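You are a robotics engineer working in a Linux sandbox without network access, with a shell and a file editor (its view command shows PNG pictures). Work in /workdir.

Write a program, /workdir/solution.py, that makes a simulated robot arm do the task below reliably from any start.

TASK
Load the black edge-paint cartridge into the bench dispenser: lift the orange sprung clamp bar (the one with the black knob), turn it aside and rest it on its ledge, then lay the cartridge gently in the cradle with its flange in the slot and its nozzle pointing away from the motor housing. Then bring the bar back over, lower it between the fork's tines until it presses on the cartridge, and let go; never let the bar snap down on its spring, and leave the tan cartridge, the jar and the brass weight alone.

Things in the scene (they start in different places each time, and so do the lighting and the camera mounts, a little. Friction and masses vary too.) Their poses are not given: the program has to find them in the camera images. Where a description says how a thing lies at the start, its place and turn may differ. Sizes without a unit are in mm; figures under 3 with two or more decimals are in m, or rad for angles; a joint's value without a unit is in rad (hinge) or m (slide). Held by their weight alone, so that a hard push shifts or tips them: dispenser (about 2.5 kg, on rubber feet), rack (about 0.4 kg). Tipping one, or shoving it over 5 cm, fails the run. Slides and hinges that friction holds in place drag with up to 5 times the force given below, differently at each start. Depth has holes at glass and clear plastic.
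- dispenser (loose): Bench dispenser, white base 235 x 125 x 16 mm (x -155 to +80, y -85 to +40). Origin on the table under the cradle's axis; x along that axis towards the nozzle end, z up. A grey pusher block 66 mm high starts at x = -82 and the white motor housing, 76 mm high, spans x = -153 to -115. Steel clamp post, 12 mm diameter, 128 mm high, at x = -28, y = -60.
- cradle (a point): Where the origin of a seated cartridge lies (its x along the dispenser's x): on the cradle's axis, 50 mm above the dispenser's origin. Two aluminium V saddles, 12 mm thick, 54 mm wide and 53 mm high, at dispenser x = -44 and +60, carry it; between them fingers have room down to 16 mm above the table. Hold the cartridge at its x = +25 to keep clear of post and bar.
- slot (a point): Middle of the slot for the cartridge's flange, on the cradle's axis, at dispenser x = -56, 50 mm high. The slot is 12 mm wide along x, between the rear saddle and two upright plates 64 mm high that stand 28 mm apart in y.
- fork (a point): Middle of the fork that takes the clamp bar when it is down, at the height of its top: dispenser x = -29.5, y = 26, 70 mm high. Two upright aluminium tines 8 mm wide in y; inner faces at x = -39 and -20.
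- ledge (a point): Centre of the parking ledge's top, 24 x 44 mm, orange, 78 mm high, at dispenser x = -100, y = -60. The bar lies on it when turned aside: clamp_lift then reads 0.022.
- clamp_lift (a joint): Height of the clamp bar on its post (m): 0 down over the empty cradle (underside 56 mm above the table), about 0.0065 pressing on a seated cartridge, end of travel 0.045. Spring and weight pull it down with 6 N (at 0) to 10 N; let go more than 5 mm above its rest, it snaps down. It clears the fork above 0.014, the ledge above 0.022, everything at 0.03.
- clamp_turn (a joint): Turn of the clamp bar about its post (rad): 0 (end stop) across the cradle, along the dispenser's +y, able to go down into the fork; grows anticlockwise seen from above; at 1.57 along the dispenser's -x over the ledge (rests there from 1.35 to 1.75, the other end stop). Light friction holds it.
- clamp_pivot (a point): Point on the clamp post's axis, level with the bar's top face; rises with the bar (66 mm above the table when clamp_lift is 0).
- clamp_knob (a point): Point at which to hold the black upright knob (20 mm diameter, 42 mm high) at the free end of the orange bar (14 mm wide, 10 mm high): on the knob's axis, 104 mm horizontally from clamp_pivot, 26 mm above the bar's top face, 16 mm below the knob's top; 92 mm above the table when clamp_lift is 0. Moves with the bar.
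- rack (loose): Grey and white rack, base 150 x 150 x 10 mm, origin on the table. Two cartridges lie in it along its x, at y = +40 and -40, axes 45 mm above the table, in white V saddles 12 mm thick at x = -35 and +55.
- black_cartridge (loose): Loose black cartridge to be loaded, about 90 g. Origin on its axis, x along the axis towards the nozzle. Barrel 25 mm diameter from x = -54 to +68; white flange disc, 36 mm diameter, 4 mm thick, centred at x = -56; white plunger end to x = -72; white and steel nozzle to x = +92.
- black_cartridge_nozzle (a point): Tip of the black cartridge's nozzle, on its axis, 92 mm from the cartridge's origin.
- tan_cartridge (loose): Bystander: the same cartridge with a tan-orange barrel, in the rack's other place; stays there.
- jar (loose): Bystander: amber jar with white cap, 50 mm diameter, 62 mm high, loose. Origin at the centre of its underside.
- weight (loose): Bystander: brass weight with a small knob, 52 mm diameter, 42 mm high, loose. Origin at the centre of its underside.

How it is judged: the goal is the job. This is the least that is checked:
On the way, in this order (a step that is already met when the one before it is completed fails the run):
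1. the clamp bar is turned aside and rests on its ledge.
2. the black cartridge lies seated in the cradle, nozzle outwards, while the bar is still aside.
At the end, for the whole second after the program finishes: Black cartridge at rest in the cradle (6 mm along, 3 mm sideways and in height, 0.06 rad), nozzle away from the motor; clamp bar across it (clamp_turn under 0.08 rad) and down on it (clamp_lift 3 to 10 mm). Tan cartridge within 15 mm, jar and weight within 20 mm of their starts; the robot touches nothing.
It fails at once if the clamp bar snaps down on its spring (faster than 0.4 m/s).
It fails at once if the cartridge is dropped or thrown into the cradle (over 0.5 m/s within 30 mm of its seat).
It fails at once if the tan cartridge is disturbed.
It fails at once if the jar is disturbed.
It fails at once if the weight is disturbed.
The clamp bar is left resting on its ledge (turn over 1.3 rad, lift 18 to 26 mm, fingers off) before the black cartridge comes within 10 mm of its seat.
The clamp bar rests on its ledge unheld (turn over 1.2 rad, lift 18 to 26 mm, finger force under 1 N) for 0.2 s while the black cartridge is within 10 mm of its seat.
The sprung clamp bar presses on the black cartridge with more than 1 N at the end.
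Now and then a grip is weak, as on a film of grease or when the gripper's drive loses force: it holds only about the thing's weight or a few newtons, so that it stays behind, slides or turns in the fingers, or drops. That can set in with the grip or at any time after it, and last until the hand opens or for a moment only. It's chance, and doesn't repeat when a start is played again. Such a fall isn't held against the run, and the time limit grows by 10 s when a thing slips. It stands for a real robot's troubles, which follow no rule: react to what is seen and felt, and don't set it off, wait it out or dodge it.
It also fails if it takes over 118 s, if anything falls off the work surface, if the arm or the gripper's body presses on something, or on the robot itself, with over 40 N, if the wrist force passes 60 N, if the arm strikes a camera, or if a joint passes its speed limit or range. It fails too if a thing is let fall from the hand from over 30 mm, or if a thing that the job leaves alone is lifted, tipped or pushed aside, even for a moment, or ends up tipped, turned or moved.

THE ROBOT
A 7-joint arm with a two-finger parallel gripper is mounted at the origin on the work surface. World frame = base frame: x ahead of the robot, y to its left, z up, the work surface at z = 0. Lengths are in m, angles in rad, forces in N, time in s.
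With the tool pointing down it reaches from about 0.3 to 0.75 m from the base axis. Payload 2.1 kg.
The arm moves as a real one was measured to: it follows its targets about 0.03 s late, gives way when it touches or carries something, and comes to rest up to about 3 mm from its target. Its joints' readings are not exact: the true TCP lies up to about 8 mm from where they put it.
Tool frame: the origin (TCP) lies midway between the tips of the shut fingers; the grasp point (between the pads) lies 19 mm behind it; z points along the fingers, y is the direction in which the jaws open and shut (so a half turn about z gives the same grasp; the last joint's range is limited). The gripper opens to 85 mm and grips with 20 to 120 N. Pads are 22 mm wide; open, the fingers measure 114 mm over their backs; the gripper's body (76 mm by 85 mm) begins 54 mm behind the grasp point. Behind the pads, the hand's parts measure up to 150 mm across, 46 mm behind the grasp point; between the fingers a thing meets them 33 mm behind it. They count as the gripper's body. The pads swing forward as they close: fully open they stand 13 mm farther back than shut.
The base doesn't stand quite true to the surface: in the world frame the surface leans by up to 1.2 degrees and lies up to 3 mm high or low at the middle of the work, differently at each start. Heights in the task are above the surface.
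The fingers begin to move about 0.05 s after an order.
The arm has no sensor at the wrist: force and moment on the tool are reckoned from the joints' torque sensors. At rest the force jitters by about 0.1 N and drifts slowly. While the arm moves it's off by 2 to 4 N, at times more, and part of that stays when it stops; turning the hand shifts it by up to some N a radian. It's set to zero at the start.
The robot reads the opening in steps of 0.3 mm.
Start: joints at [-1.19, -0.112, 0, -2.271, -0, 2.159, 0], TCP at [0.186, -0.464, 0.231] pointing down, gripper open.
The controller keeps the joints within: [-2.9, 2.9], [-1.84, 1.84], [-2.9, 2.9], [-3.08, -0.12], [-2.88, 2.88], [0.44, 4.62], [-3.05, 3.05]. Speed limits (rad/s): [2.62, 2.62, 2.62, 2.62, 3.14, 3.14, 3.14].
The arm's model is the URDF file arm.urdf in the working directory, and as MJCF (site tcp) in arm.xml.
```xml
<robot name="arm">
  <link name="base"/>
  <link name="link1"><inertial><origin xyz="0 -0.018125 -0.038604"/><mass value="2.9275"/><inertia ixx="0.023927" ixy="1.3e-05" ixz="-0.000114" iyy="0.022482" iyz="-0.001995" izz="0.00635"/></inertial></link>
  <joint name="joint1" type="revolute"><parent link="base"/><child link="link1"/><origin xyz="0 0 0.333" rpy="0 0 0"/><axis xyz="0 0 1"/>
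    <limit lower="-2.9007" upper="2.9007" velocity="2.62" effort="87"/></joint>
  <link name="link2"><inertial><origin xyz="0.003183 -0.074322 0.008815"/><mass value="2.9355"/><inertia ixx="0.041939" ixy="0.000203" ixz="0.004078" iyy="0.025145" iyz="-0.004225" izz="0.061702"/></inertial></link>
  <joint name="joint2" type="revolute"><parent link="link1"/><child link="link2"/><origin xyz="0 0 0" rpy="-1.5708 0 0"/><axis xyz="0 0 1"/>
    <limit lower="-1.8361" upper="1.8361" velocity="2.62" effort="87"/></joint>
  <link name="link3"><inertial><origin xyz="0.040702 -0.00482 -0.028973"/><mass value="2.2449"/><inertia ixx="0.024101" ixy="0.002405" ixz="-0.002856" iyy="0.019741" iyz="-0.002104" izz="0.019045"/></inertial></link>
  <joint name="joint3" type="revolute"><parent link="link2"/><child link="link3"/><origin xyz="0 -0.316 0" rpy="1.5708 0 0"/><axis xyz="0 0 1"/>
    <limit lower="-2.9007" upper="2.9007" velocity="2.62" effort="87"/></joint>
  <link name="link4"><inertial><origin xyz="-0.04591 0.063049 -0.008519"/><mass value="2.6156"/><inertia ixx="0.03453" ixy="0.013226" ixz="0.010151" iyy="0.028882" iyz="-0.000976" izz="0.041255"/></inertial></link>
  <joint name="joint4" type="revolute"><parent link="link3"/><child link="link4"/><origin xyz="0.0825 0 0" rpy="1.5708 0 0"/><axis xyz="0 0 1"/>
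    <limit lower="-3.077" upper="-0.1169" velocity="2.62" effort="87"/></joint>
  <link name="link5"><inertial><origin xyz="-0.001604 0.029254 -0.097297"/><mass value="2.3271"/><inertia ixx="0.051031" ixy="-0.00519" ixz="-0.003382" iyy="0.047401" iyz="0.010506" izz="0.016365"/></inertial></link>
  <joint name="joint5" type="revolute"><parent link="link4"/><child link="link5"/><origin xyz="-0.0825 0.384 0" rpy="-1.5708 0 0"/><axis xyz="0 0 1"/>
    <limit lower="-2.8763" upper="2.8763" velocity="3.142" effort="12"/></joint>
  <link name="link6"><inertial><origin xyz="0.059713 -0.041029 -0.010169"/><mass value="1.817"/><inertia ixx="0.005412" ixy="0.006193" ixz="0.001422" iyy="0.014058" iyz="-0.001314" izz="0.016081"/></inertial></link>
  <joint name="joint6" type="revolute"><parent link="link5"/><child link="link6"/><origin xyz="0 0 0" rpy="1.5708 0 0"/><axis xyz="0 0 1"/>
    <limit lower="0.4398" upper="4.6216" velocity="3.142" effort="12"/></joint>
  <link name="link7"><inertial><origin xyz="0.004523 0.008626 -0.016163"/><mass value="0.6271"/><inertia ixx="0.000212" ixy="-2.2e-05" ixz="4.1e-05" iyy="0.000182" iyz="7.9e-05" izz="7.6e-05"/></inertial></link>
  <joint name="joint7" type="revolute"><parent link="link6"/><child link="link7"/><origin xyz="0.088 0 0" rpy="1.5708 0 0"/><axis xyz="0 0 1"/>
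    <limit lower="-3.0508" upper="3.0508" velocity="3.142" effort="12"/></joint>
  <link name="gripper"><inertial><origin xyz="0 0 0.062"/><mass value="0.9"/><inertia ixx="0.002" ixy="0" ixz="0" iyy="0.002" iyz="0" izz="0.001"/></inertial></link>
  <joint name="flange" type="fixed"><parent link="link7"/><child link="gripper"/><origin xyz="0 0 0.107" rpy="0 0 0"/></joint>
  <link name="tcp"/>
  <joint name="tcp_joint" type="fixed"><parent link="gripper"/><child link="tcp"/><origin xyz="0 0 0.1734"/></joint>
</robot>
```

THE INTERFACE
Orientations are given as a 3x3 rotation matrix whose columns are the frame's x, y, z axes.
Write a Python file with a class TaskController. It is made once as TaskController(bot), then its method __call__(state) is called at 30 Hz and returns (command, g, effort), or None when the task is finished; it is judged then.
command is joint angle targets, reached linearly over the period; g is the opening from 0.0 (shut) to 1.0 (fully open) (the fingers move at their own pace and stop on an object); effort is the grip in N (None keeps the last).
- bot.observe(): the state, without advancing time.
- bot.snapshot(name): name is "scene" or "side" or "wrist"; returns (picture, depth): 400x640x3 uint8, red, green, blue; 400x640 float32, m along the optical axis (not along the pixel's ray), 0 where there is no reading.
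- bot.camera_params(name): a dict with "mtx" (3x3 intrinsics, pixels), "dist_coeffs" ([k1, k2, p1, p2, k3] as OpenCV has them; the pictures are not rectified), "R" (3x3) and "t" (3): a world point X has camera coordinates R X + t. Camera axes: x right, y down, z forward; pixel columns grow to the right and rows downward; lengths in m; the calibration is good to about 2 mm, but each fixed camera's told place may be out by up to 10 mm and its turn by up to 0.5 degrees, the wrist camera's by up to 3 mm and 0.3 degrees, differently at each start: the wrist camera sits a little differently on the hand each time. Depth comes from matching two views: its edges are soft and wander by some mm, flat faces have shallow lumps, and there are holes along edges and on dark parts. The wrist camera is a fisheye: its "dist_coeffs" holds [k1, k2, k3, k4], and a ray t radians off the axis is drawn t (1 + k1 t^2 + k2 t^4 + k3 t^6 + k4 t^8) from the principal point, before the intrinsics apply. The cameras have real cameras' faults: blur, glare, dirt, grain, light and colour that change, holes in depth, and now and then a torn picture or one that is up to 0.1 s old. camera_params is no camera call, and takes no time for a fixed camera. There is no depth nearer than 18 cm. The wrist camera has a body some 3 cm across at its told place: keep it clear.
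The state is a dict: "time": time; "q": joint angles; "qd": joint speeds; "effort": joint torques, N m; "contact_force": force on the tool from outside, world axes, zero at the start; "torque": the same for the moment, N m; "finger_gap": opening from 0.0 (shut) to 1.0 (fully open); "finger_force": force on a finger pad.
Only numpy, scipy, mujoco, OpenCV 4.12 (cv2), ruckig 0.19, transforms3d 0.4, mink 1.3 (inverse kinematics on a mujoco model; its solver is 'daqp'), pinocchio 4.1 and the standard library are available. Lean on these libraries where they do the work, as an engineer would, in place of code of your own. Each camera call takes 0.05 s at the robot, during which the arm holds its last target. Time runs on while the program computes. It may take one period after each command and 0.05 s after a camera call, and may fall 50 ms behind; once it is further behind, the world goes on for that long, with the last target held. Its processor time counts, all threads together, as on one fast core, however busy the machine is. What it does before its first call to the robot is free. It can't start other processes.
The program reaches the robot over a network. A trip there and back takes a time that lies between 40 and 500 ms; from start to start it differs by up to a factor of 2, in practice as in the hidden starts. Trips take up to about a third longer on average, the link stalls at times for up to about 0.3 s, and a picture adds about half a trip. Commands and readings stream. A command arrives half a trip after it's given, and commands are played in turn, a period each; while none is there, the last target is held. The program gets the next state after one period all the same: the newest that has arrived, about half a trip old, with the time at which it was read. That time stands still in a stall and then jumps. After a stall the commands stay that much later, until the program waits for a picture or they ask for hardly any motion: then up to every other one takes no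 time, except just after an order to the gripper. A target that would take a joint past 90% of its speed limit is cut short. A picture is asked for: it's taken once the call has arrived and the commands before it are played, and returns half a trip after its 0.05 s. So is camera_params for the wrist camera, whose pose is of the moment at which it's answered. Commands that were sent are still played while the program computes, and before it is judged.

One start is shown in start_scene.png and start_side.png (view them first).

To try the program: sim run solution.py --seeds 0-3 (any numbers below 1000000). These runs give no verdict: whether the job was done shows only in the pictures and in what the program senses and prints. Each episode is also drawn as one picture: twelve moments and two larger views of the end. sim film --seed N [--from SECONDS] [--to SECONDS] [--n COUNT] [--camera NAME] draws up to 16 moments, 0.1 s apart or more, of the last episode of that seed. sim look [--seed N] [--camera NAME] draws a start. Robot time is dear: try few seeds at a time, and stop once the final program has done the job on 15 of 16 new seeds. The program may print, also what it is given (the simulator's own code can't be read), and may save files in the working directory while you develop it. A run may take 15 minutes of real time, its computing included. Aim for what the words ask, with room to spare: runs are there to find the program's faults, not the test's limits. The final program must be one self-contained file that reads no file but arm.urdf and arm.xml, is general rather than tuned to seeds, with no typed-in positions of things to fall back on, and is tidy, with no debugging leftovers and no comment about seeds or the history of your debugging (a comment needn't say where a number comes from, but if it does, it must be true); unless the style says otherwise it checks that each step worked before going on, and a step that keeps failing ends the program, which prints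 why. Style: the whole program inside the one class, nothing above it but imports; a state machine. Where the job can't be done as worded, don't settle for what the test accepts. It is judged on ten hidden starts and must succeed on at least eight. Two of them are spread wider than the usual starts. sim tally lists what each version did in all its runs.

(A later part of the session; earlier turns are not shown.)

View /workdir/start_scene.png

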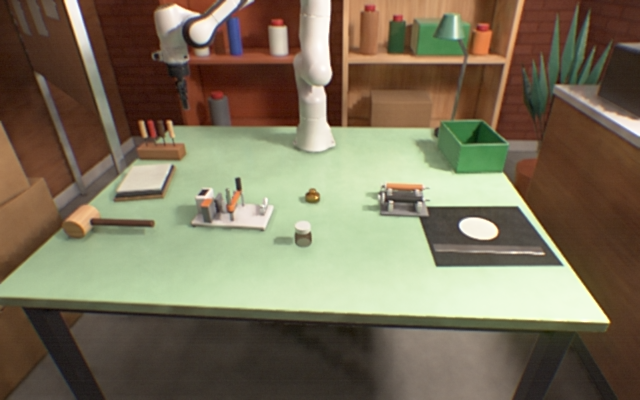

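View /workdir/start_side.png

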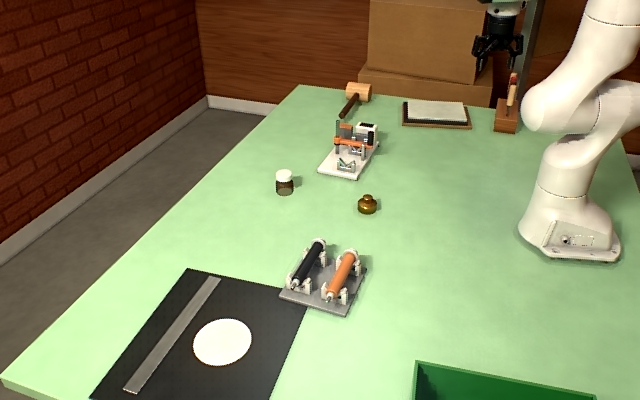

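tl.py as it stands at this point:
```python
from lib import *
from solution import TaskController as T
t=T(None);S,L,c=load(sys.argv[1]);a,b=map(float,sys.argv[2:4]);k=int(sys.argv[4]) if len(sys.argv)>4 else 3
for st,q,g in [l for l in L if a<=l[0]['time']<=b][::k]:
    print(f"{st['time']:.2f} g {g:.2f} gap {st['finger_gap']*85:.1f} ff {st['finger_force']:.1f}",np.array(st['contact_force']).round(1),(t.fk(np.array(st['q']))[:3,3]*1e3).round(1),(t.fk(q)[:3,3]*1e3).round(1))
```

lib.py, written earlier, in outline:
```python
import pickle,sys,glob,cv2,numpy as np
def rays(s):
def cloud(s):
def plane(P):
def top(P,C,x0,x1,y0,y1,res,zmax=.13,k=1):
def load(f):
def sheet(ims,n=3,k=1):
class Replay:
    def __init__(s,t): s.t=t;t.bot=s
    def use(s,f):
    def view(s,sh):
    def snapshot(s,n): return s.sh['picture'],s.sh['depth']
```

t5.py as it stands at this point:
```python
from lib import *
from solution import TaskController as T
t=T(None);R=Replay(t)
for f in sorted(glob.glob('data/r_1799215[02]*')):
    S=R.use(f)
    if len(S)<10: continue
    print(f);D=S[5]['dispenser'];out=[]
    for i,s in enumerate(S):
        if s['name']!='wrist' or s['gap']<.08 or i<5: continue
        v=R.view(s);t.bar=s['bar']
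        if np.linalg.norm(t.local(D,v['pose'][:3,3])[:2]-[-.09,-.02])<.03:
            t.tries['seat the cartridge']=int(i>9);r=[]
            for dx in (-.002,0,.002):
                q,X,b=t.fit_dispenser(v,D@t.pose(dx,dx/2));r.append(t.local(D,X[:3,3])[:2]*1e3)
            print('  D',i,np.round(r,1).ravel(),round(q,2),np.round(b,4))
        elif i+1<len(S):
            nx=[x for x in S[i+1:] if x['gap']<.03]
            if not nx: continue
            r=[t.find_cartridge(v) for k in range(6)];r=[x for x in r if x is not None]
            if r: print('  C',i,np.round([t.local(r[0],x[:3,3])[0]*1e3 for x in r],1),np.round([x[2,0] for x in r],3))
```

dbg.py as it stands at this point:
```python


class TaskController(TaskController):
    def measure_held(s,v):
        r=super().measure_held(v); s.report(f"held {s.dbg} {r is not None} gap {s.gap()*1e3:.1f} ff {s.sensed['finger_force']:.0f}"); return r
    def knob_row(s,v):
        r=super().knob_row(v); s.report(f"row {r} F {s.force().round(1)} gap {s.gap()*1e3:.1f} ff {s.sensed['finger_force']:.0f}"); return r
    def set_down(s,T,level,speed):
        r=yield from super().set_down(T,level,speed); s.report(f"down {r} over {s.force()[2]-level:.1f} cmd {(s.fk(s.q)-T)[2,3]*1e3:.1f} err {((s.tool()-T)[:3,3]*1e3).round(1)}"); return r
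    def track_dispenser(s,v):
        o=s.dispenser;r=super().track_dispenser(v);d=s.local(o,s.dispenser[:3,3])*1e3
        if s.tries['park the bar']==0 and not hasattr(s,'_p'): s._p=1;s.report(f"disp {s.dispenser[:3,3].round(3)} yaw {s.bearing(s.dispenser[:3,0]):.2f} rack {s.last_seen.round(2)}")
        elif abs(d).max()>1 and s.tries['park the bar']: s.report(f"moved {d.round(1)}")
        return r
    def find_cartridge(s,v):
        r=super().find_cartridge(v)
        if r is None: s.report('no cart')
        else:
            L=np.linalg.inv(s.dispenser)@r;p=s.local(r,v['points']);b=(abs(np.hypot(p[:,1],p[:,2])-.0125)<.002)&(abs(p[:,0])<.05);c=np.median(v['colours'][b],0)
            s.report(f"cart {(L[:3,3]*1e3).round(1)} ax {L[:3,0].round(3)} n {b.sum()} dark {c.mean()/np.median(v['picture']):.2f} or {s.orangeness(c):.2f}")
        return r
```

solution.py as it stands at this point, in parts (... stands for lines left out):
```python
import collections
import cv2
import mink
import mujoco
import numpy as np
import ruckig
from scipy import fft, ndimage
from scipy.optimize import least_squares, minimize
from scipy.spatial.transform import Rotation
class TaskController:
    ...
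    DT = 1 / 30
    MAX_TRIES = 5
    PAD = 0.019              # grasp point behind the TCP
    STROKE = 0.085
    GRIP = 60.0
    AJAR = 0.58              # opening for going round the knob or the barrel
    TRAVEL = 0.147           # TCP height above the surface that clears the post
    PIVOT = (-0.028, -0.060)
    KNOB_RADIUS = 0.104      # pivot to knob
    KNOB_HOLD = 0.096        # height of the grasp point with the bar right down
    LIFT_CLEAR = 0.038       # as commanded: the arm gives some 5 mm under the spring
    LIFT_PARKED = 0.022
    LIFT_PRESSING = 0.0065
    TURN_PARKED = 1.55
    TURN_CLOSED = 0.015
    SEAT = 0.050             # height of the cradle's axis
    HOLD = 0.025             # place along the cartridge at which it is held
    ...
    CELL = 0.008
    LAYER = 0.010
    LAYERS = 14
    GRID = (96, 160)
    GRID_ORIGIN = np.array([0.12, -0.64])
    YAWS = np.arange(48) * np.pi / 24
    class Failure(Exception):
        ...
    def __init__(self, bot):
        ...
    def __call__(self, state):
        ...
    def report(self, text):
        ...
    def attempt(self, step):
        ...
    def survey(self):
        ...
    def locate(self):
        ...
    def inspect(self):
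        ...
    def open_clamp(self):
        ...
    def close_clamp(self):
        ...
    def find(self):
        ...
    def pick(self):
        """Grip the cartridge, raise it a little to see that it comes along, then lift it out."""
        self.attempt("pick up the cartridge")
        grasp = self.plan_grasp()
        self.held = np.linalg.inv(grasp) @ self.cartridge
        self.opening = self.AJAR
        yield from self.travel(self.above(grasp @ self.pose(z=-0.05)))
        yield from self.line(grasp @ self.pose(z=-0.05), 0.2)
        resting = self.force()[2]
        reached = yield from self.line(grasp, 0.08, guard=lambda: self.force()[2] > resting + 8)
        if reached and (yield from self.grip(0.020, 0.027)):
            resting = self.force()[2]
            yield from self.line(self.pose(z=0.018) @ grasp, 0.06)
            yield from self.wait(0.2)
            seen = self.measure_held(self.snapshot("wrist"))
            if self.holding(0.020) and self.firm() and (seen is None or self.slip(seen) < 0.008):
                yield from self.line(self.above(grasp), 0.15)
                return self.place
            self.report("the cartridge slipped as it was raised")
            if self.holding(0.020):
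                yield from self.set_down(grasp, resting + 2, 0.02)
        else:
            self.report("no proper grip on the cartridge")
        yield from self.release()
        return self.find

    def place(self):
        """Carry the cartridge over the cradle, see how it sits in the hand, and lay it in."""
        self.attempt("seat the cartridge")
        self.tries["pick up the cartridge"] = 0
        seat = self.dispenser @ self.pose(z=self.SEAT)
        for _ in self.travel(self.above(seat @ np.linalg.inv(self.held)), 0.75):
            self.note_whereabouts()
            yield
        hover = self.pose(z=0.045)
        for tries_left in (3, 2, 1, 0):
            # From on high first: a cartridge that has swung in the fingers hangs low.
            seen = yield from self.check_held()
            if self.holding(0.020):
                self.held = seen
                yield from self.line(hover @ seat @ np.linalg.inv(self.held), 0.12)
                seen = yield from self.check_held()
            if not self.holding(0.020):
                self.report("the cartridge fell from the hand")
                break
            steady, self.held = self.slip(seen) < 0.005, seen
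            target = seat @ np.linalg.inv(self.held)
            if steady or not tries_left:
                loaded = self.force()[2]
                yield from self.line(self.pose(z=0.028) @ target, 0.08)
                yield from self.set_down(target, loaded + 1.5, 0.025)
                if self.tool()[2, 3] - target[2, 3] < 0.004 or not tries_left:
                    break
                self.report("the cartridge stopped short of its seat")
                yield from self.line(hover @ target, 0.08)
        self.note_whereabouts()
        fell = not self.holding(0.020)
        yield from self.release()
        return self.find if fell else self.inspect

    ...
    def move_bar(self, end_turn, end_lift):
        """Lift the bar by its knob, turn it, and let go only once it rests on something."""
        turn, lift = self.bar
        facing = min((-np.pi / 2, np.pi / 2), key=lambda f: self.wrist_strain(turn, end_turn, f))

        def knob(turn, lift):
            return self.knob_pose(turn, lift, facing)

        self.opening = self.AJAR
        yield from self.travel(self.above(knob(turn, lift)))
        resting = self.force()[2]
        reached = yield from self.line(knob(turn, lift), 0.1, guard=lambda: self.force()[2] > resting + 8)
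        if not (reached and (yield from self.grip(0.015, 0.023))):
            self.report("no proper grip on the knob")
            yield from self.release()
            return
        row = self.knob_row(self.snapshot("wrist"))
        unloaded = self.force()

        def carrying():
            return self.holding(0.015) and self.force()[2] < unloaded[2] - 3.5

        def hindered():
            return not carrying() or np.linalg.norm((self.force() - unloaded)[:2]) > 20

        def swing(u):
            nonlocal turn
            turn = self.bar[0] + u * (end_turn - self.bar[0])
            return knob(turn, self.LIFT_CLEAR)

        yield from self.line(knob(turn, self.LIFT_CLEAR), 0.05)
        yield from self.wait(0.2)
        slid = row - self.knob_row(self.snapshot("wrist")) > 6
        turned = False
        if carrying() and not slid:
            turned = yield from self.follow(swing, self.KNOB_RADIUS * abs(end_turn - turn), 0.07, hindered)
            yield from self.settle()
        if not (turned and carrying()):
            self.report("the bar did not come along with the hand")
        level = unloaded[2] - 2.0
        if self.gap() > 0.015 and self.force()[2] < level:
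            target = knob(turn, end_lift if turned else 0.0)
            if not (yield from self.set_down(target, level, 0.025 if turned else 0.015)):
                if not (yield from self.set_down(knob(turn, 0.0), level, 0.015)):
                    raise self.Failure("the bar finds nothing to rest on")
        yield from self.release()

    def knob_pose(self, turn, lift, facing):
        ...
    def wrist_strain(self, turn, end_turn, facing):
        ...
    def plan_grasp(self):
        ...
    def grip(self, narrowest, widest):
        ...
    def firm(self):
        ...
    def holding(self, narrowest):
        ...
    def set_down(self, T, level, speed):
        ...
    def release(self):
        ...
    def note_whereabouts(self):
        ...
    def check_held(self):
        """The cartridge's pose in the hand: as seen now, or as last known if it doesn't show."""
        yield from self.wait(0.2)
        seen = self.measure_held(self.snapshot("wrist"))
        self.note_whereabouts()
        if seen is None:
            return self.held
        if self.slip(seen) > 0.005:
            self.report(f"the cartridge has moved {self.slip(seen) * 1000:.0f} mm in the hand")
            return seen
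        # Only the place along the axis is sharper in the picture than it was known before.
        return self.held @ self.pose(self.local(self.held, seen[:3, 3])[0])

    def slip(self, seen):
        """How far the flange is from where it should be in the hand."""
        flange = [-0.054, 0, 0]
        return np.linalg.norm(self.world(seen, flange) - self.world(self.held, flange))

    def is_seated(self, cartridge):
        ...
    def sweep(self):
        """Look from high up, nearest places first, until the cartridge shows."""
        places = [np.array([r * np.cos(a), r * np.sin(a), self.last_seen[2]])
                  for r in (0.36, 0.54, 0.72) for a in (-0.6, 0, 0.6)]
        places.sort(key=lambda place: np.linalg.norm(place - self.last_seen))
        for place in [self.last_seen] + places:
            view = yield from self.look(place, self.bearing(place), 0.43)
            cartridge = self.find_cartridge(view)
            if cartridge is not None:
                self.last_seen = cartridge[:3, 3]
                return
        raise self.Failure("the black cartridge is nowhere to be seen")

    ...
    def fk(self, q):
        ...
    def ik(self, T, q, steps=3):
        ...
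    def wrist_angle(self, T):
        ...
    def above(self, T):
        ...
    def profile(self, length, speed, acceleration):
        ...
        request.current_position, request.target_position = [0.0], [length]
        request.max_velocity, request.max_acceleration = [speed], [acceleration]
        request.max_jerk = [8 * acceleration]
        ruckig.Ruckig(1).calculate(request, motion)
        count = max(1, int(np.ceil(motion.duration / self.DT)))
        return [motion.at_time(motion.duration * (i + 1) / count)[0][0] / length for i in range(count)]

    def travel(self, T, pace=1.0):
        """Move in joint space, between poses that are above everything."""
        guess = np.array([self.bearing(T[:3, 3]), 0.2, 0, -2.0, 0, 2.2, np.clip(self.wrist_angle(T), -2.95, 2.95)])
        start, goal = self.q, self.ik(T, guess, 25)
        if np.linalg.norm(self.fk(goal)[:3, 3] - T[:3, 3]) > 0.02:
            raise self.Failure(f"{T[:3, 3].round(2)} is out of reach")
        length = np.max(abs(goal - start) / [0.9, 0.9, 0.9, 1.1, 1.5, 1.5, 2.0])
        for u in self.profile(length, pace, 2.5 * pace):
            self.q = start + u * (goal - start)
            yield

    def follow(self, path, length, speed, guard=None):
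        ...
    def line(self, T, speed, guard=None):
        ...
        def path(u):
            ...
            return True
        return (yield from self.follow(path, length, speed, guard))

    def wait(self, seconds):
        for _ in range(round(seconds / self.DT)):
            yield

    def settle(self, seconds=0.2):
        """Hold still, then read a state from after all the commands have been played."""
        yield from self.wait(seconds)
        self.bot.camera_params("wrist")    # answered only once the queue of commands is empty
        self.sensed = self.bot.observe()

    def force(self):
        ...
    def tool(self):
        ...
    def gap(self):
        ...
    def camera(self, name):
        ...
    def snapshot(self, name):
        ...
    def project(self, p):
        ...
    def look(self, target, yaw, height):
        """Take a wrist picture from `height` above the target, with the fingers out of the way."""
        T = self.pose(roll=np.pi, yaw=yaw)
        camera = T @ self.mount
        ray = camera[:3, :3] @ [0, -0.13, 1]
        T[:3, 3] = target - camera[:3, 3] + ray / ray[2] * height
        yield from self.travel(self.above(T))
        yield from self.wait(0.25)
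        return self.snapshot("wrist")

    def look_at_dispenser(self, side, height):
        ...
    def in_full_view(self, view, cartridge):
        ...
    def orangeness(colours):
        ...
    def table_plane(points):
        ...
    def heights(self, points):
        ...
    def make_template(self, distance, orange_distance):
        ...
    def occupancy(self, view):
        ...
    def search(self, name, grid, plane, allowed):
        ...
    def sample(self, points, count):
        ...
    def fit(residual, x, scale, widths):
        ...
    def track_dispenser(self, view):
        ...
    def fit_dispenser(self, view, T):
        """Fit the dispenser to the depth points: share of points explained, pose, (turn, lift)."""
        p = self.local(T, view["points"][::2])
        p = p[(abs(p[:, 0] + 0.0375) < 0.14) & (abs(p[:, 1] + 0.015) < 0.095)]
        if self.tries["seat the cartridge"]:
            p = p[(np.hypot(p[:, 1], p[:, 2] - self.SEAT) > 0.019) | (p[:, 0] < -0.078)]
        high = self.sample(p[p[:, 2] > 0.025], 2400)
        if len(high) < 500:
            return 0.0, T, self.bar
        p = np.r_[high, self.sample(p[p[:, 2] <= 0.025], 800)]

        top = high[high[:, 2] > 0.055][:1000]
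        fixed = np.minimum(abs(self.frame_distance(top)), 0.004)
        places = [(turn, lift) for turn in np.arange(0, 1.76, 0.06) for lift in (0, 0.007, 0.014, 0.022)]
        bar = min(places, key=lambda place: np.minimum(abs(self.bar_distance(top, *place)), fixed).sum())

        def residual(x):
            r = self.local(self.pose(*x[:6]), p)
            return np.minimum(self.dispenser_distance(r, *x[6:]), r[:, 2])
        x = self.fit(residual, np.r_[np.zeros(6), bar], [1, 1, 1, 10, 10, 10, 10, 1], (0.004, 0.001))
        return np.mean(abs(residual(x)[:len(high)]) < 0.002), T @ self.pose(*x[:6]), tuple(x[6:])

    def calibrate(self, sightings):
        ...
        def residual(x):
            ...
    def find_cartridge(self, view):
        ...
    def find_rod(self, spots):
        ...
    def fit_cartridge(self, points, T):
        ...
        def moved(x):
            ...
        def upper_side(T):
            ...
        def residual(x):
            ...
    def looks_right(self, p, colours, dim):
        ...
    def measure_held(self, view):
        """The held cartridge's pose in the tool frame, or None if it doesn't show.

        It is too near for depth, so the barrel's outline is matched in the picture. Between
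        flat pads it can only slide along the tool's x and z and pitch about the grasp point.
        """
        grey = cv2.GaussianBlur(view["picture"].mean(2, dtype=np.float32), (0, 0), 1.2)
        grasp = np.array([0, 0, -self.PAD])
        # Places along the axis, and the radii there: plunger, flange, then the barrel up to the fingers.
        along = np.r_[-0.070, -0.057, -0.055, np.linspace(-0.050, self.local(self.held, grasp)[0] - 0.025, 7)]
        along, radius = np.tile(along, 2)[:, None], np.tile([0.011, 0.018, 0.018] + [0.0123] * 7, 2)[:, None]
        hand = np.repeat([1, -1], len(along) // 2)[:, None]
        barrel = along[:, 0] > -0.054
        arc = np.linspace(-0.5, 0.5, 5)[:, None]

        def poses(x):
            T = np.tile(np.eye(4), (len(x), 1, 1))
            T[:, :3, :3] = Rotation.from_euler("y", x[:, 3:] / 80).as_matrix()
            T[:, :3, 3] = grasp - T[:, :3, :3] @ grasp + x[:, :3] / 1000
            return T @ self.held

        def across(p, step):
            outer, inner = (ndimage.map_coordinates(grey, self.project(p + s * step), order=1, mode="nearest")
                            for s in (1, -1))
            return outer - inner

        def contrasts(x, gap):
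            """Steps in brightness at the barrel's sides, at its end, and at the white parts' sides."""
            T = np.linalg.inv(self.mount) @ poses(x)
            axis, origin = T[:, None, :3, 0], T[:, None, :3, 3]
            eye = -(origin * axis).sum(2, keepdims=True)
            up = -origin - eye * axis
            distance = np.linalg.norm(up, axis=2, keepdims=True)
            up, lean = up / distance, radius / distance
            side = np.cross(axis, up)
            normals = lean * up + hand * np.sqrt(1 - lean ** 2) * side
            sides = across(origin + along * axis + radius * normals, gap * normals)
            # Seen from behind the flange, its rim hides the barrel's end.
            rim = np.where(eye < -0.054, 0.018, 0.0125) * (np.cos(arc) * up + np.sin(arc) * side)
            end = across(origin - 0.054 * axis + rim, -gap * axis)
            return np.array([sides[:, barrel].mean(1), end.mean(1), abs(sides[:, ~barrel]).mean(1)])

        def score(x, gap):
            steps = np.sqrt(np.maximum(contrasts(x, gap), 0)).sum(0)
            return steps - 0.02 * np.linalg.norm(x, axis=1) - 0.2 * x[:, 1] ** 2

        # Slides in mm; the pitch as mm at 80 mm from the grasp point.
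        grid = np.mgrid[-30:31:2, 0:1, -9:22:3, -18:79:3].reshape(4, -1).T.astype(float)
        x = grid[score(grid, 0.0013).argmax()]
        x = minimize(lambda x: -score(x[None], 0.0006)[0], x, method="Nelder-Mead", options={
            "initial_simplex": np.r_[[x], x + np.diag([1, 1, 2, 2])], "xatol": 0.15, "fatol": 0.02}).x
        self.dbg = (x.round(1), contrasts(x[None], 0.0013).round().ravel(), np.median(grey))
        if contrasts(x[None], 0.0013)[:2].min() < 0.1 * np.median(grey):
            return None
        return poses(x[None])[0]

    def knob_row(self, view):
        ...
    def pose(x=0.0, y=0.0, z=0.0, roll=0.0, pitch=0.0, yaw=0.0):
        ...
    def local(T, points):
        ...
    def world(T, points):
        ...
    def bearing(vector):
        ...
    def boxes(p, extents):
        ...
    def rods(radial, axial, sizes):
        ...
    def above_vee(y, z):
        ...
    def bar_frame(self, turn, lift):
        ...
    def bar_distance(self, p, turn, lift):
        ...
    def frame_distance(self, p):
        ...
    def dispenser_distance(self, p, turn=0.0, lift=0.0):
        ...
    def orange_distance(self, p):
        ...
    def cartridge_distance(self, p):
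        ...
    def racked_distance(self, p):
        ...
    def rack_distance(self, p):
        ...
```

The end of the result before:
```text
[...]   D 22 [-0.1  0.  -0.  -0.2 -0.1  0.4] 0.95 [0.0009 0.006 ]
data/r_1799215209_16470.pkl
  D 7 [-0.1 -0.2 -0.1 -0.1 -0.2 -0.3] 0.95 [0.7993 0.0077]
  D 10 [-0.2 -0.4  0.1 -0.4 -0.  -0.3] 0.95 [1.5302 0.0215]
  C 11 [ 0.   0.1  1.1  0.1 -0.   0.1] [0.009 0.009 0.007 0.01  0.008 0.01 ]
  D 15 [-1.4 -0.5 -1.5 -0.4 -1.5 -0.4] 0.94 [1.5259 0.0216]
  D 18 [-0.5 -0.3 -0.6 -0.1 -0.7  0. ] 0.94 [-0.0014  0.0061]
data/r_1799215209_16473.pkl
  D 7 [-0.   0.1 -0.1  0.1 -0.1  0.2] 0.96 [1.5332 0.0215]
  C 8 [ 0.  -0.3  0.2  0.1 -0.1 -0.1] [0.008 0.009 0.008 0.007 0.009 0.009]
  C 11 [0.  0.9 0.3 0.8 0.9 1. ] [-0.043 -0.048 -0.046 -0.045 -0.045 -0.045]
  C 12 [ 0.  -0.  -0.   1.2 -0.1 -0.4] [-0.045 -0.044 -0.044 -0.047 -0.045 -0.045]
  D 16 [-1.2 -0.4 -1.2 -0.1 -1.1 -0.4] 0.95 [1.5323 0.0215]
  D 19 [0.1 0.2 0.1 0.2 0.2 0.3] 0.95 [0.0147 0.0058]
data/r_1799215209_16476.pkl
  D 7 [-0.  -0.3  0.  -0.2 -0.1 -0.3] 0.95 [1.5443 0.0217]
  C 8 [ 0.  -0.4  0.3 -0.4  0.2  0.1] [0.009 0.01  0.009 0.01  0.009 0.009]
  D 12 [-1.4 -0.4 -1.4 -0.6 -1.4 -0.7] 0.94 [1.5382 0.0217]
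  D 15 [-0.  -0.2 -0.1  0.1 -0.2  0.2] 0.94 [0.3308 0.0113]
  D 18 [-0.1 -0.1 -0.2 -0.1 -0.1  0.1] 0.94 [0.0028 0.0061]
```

```bash
cd /workdir; python tl.py data/r_1799215209_16470.pkl 31 32.8 1; cat > t6.py <<'E'
from lib import *
from solution import TaskController as T
t=T(None);R=Replay(t);S=R.use('data/r_1799215209_16470.pkl');s=S[11];print(s['t']);v=R.view(s);t.bar=s['bar'];c=t.find_cartridge(v)
im=cv2.resize(np.clip(s['picture']*1.8,0,255).astype('uint8')[:220,230:500],None,fx=4,fy=4,interpolation=cv2.INTER_CUBIC)
for x,r in [(-.054,.018),(.068,.0125),(-.072,.011),(.092,.002)]:
    a=np.linspace(0,3.14,20);p=t.local(v['pose'],t.world(c,np.c_[a*0+x,r*np.cos(a),r*np.sin(a)]));rr,cc=t.project(p)
    for y,u in zip(rr,cc): cv2.circle(im,(int((u-230+.5)*4),int((y+.5)*4)),2,(255,0,0),-1)
im2=np.zeros_like(im);p=t.local(c,v['points'])*1e3;m=(abs(p[:,1])<20)&(p[:,2]>-15)
for a in p[m]: cv2.circle(im2,(int(480+a[0]*5.5),int(300-a[2]*5.5)),1,(255,255,255),-1)
for x in (-72,-58,-54,68,92): cv2.line(im2,(int(480+x*5.5),100),(int(480+x*5.5),400),(255,0,0))
im2[480:880,:640]=S[12]['picture']
sheet([im,im2],2,.9)
E
python t6.py
```

View /workdir/pics/m.png

```text
31.02 g 1.00 gap 85.1 ff 0.0 [ 1.3 -0.  -0.4] [594.  -59.1 183.3] [569.  131.6 185.2]
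31.05 g 1.00 gap 85.1 ff 0.0 [ 1.2 -2.6  0.3] [594.3 -44.9 183.5] [563.8 148.2 185.3]
31.08 g 1.00 gap 85.1 ff 0.0 [ 0.9 -2.9  1.5] [594.3 -29.9 183.7] [558.1 164.6 185.4]
31.12 g 1.00 gap 85.1 ff 0.0 [ 0.5 -2.3  1. ] [593.6  -9.3 183.8] [551.9 180.8 185.5]
31.16 g 1.00 gap 85.1 ff 0.0 [ 2.2 -3.5 -0.7] [592.6   8.8 184. ] [545.2 196.8 185.6]
31.16 g 1.00 gap 85.1 ff 0.0 [ 2.2 -3.5 -0.7] [592.6   8.8 184. ] [538.1 212.5 185.7]
31.19 g 1.00 gap 85.1 ff 0.0 [ 1.8 -2.4  1.1] [591.   27.8 184.1] [530.7 227.6 185.7]
31.25 g 1.00 gap 85.1 ff 0.0 [0.8 0.1 0.7] [586.6  61.6 184.2] [523.2 241.9 185.8]
31.27 g 1.00 gap 85.1 ff 0.0 [2.1 0.8 0.8] [584.1  75.6 184.2] [515.9 255.  185.9]
31.30 g 1.00 gap 85.1 ff 0.0 [ 1.7 -0.3 -0.5] [581.4  89.2 184.3] [508.9 266.8 185.9]
31.36 g 1.00 gap 85.1 ff 0.0 [ 0.7 -0.   0.7] [573.9 118.9 184.4] [502.5 277.1 186. ]
31.39 g 1.00 gap 85.1 ff 0.0 [ 0.6 -1.1  0.1] [569.2 134.9 184.5] [496.6 286.1 186. ]
31.42 g 1.00 gap 85.1 ff 0.0 [ 1.8 -0.1  0.8] [565.3 146.6 184.6] [491.3 293.8 186. ]
31.42 g 1.00 gap 85.1 ff 0.0 [ 1.8 -0.1  0.8] [565.3 146.6 184.6] [486.8 300.3 186. ]
31.42 g 1.00 gap 85.1 ff 0.0 [ 1.8 -0.1  0.8] [565.3 146.6 184.6] [483.  305.6 186.1]
31.42 g 1.00 gap 85.1 ff 0.0 [ 1.8 -0.1  0.8] [565.3 146.6 184.6] [480.  309.7 186.1]
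31.55 g 1.00 gap 85.1 ff 0.0 [-0.7 -1.4 -1.2] [540.5 209.5 185.1] [477.8 312.6 186.1]
31.57 g 1.00 gap 85.1 ff 0.0 [ 0.6 -0.9  1. ] [534.9 221.4 185.2] [476.4 314.5 186.1]
31.61 g 1.00 gap 85.1 ff 0.0 [-0.   1.3  0.6] [527.1 236.8 185.2] [475.7 315.4 186.1]
31.64 g 1.00 gap 85.1 ff 0.0 [-2.5  5.9  0. ] [520.  249.9 185.2] [475.4 315.8 186.1]
31.69 g 1.00 gap 85.1 ff 0.0 [-2.3  5.2  0.3] [513.6 260.1 185.3] [475.4 315.8 186.1]
31.72 g 1.00 gap 85.1 ff 0.0 [-0.3 -0.2  0.4] [512.3 261.7 185.4] [475.4 315.8 186.1]
31.75 g 1.00 gap 85.1 ff 0.0 [ 2.2 -4.1  0.5] [511.2 262.8 185.4] [475.4 315.8 186.1]
31.79 g 1.00 gap 85.1 ff 0.0 [ 3.3 -7.3  0.2] [508.3 266.9 185.4] [475.4 315.8 186.1]
31.82 g 1.00 gap 85.1 ff 0.0 [ 3.7 -5.8  0.1] [504.  274.  185.4] [475.4 315.8 186.1]
31.85 g 1.00 gap 85.1 ff 0.0 [ 1.9 -4.   0.3] [499.5 281.3 185.4] [475.4 315.8 186.1]
31.88 g 1.00 gap 85.1 ff 0.0 [ 2.2 -1.5  2. ] [492.4 292.6 185.4] [475.4 315.8 186.1]
31.90 g 1.00 gap 85.1 ff 0.0 [0.2 0.1 1.6] [488.6 298.4 185.4] [475.4 315.8 186.1]
31.93 g 1.00 gap 85.1 ff 0.0 [-1.1  1.2  1.6] [481.2 309.2 185.4] [475.4 315.8 186.1]
31.99 g 0.58 gap 85.1 ff 0.0 [-3.9  4.1  1.4] [471.8 321.7 185.5] [475.4 315.8 186.1]
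32.58 g 0.58 gap 85.1 ff 0.0 [ 1.  -0.8 -1.1] [474.9 315.5 185.8] [475.3 315.8 186.1]
32.58 g 0.58 gap 85.1 ff 0.0 [ 1.  -0.8 -1.1] [474.9 315.5 185.8] [475.  315.9 185.9]
32.58 g 0.58 gap 85.1 ff 0.0 [ 1.  -0.8 -1.1] [474.9 315.5 185.8] [474.5 316.  185.7]
32.58 g 0.58 gap 85.1 ff 0.0 [ 1.  -0.8 -1.1] [474.9 315.5 185.8] [473.8 316.2 185.2]
32.75 g 0.58 gap 85.1 ff 0.0 [ 0.9 -0.8 -0.9] [474.9 315.5 185.8] [472.7 316.5 184.6]
32.78 g 0.58 gap 85.1 ff 0.0 [ 0.8 -0.8 -0.8] [474.9 315.5 185.8] [471.3 316.8 183.9]
32.425
```

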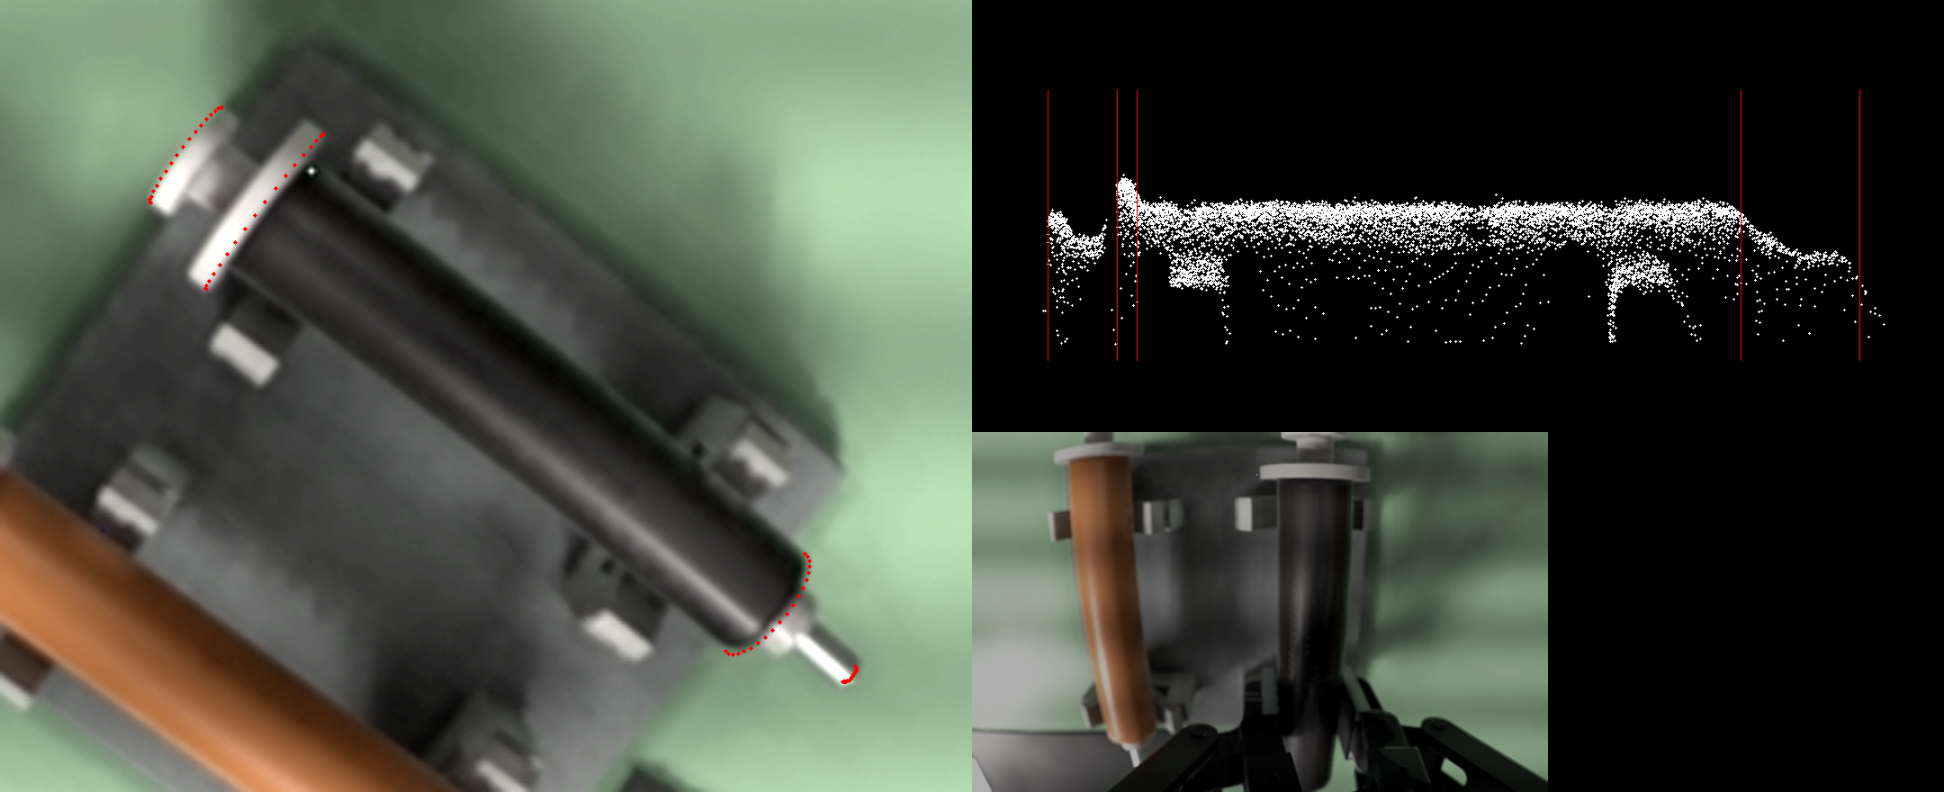

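```bash
cd /workdir; python - <<'E'
s=open('solution.py').read()
def rep(a,b):
    global s
    assert s.count(a)==1,a
    s=s.replace(a,b)
rep('''        yield from self.travel(self.above(T))
        yield from self.wait(0.25)
''','''        yield from self.travel(self.above(T), exact=False)
        yield from self.come_to_rest()
''')
rep('''    def settle(self''','''    def come_to_rest(self):
        """Hold until the readings show the free arm still at its target."""
        still_since = None
        for _ in range(round(2.0 / self.DT)):
            yield
            now = self.sensed["time"]
            if abs(self.sensed["q"] - self.q).max() > 0.015 or np.abs(self.sensed["qd"]).max() > 0.02:
                still_since = None
            elif still_since is None:
                still_since = now
            elif now - still_since > 0.09:
                return

    def settle(self''')
rep('def travel(self, T, pace=1.0):','def travel(self, T, pace=1.0, exact=True):')
rep('if np.linalg.norm(self.fk(goal)[:3, 3] - T[:3, 3]) > 0.02:','if exact and np.linalg.norm(self.fk(goal)[:3, 3] - T[:3, 3]) > 0.01:')
rep('(0.36, 0.54, 0.72)','(0.36, 0.53, 0.70)')
rep('''        self.opening = self.AJAR
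        yield from self.wait(0.6)
        clear =''','''        """Open the fingers, and once they are seen to be open, draw the hand up and away."""
        self.opening = self.AJAR
        for _ in range(round(3.0 / self.DT)):
            yield
            if self.gap() > 0.032:
                break
        else:
            raise self.Failure("the gripper does not open")
        clear =''')
rep('> 0.019) | (p[:, 0] < -0.078)]','> 0.023) | (p[:, 0] < -0.079)]')
rep('''        def swing(u):
            nonlocal turn
            turn = self.bar[0] + u * (end_turn - self.bar[0])
            return knob(turn, self.LIFT_CLEAR)
''','''        def swing(u):
            nonlocal turn
            turn = start + u * (end_turn - start)
            return knob(turn, self.LIFT_CLEAR)
''')
rep('''        if carrying() and not slid:
            turned = yield from self.follow(swing, self.KNOB_RADIUS * abs(end_turn - turn), 0.07, hindered)
            yield from self.settle()
''','''        for _ in range(3):    # a jolt in the force reading only interrupts the swing
            if turned or slid or hindered():
                break
            start = turn
            turned = yield from self.follow(swing, self.KNOB_RADIUS * abs(end_turn - turn), 0.07, hindered)
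            yield from self.settle()
''')
rep('''        if self.slip(seen) > 0.005:
            self.report(f"the cartridge has moved {self.slip(seen) * 1000:.0f} mm in the hand")
            return seen
        # Only the place along the axis is sharper in the picture than it was known before.
        return self.held @ self.pose(self.local(self.held, seen[:3, 3])[0])

    def slip(self, seen):
        """How far the flange is from where it should be in the hand."""
        flange = [-0.054, 0, 0]
        return np.linalg.norm(self.world(seen, flange) - self.world(self.held, flange))
''','''        if self.shift(self.held, seen) > 0.005:
            self.report(f"the cartridge has moved {self.shift(self.held, seen) * 1000:.0f} mm in the hand")
        # The picture is sharp along the axis; across it, only a clear change is believed.
        slid = self.held @ self.pose(self.local(self.held, seen[:3, 3])[0])
        return slid if self.shift(slid, seen) < 0.0045 else seen

    def shift(self, a, b):
        """How far the barrel's rear half moves between two poses of the cartridge."""
        ends = [[-0.054, 0, 0], [-0.010, 0, 0]]
        return np.linalg.norm(self.world(a, ends) - self.world(b, ends), axis=1).max()
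''')
rep('self.slip(seen) < 0.008','self.shift(self.held, seen) < 0.008')
rep('steady, self.held = self.slip(seen) < 0.005, seen','steady, self.held = self.shift(self.held, seen) < 0.005, seen')
rep('''        self.dbg = (x.round(1), contrasts(x[None], 0.0013).round().ravel(), np.median(grey))
''','')
rep("                self.held = seen\n                yield from self.line(hover","                self.held = seen\n                yield from self.line(hover")
open('solution.py','w').write(s)
d=open('dbg.py').read()
d=d.replace('''s.report(f"held {s.dbg} {r is not None} gap''','''e=None if r is None else (s.local(s.held,s.world(r,[[-.054,0,0],[0,0,0]]))*1e3-[[-54,0,0],[0,0,0]]).round(1).ravel(); s.report(f"held {e} gap''')
open('dbg.py','w').write(d)
E
OMP_NUM_THREADS=1 python t5.py | grep -E "D 1[2569]" | cut -c1-70
cat > t7.py <<'E'
from lib import *
from solution import TaskController as T
from scipy.spatial.transform import Rotation as Ro
t=T(None);R=Replay(t);S=R.use('data/r_1799215209_16470.pkl');R.view(S[5]);t.joint_offset=np.zeros(7)
qd=np.array([l[0]['qd'] for l in R.L]);print(np.percentile(abs(qd).max(1),[1,5,10,20]))
rg=np.random.default_rng(0);lim=np.array([2.62]*4+[3.14]*3)
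def run(g):
    v=0;zs=[];q=t.q
    for _ in g: v=max(v,(abs(t.q-q)*30/lim).max());q=t.q;zs.append(t.fk(q)[2,3])
    return v,min(zs+[9])
def err(G):
    F=t.fk(t.q);return np.linalg.norm(F[:3,3]-G[:3,3])*1e3,Ro.from_matrix(F[:3,:3].T@G[:3,:3]).magnitude()*1e3
Z=[]
for i in range(150):
    x,y,a=rg.uniform([.4,-.33,.5],[.68,.05,2.7]);t.dispenser=t.pose(x,y,0,yaw=a);t.q=np.array([0,.2,0,-2,0,2.2,0.])
    try:
        f=min((-np.pi/2,np.pi/2),key=lambda f:t.wrist_strain(0,1.55,f));K=lambda u,l:t.knob_pose(u*1.55,l,f)
        run(t.travel(t.above(K(0,0))));v0=run(t.line(K(0,0),.1));e0=err(K(0,0));v1=run(t.follow(lambda u:K(u,.038),.16,.07)) if run(t.line(K(0,.038),.05)) else 0;e1=err(K(1,.038))
        run(t.line(t.above(K(1,0)),.2))
        G=t.pose(*rg.uniform([.35,.1,.026],[.65,.42,.026]),roll=np.pi,yaw=rg.uniform(.3,2.8));z1=run(t.travel(t.above(G)))
        G=t.dispenser@t.pose(.025,0,.031,roll=np.pi);z2=run(t.travel(t.above(G),.75));v2=run(t.line(G,.12));e2=err(G);Z.append((z1[1],z2[1]))
        if max(*e0,*e1,*e2)>2 or max(v0[0],v1[0],v2[0])>.5: print(np.round([x,y,a,f],2),np.round([*e0,*e1,*e2]),np.round([v0[0],v1[0],v2[0]],2))
    except t.Failure as e: print(np.round([x,y,a],2),e)
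print(np.percentile(Z,[0,5,50],axis=0))
E
python t7.py
```

```text
  D 12 [ 0.  -0.9 -0.1 -0.8 -0.  -0.4] 0.94 [1.5356 0.0217]
  D 15 [-0.   0.   0.  -0.1  0.  -0.1] 0.95 [0.005  0.0062]
  D 16 [-0.   0.3  0.1  0.1 -0.   0.3] 0.96 [0.0089 0.006 ]
  D 12 [-0.8 -0.5 -0.8 -0.6 -0.8 -0.3] 0.94 [1.5366 0.0215]
  D 15 [-0.2  0.5 -0.1  0.5 -0.1  0.4] 0.95 [0.0062 0.0061]
  D 12 [-0.4 -0.3 -0.5 -0.2 -0.4 -0.3] 0.94 [1.5362 0.0216]
  D 15 [-0.2 -0.  -0.1  0.  -0.1  0. ] 0.94 [0.0013 0.0061]
  D 12 [-0.3 -0.  -0.3  0.1 -0.2  0. ] 0.95 [1.5363 0.0216]
  D 19 [-0.6 -0.2 -0.6 -0.5 -0.6 -0.1] 0.94 [1.5388 0.0215]
  D 15 [-1.5 -0.3 -1.5 -0.  -1.5 -0.1] 0.94 [1.5281 0.0217]
  D 16 [-1.2 -0.2 -1.2 -0.2 -1.2 -0.1] 0.95 [1.5316 0.0215]
  D 19 [ 0.1  0.3 -0.   0.2  0.1  0.4] 0.95 [0.0133 0.0058]
  D 12 [-1.4 -0.6 -1.4 -0.8 -1.5 -0.7] 0.94 [1.5386 0.0217]
  D 15 [-0.2  0.1 -0.2  0.2 -0.2  0.1] 0.95 [0.3311 0.0112]
[0.0006 0.0008 0.0009 0.0014]
[ 0.67 -0.32  2.4  -1.57] [  0.   0. 183. 392.   0.   0.] [0.06 4.59 0.07]
[ 0.6  -0.32  2.17 -1.57] [ 0.  0. 26. 13.  0.  0.] [0.06 5.11 0.08]
[ 0.65 -0.3   2.03 -1.57] [ 0.  0. 50. 77.  0.  0.] [0.06 7.5  0.07]
[ 0.66 -0.27  1.8  -1.57] [ 0.  0. 36. 25.  0.  0.] [0.06 4.58 0.07]
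[ 0.61 -0.29  1.87 -1.57] [0. 0. 7. 0. 0. 0.] [0.06 4.58 0.08]
[ 0.68 -0.17  2.35 -1.57] [ 0.  0. 32. 13.  0.  0.] [0.06 4.6  0.08]
[ 0.63 -0.32  2.08 -1.57] [ 0.  0. 56. 27.  0.  0.] [0.06 4.88 0.07]
[ 0.67 -0.06  2.51 -1.57] [ 0.  0. 14.  7.  0.  0.] [0.06 4.45 0.08]
[ 0.66 -0.22  2.29 -1.57] [ 0.  0. 33. 21.  0.  0.] [0.06 4.71 0.08]
[ 0.68 -0.32  1.32 -1.57] [ 0.  0. 44. 60.  0.  0.] [0.06 4.59 0.07]
[ 0.44 -0.28  2.5   1.57] [0. 0. 0. 0. 0. 0.] [ 0.07  0.21 11.93]
[ 0.64 -0.33  1.89 -1.57] [ 0.  0. 59. 23.  0.  0.] [0.06 4.78 0.07]
[ 0.67 -0.09  2.5  -1.57] [ 0.  0. 16.  1.  0.  0.] [0.06 4.59 0.08]
[[0.1371 0.147 ]
 [0.1453 0.147 ]
 [0.147  0.147 ]]
```

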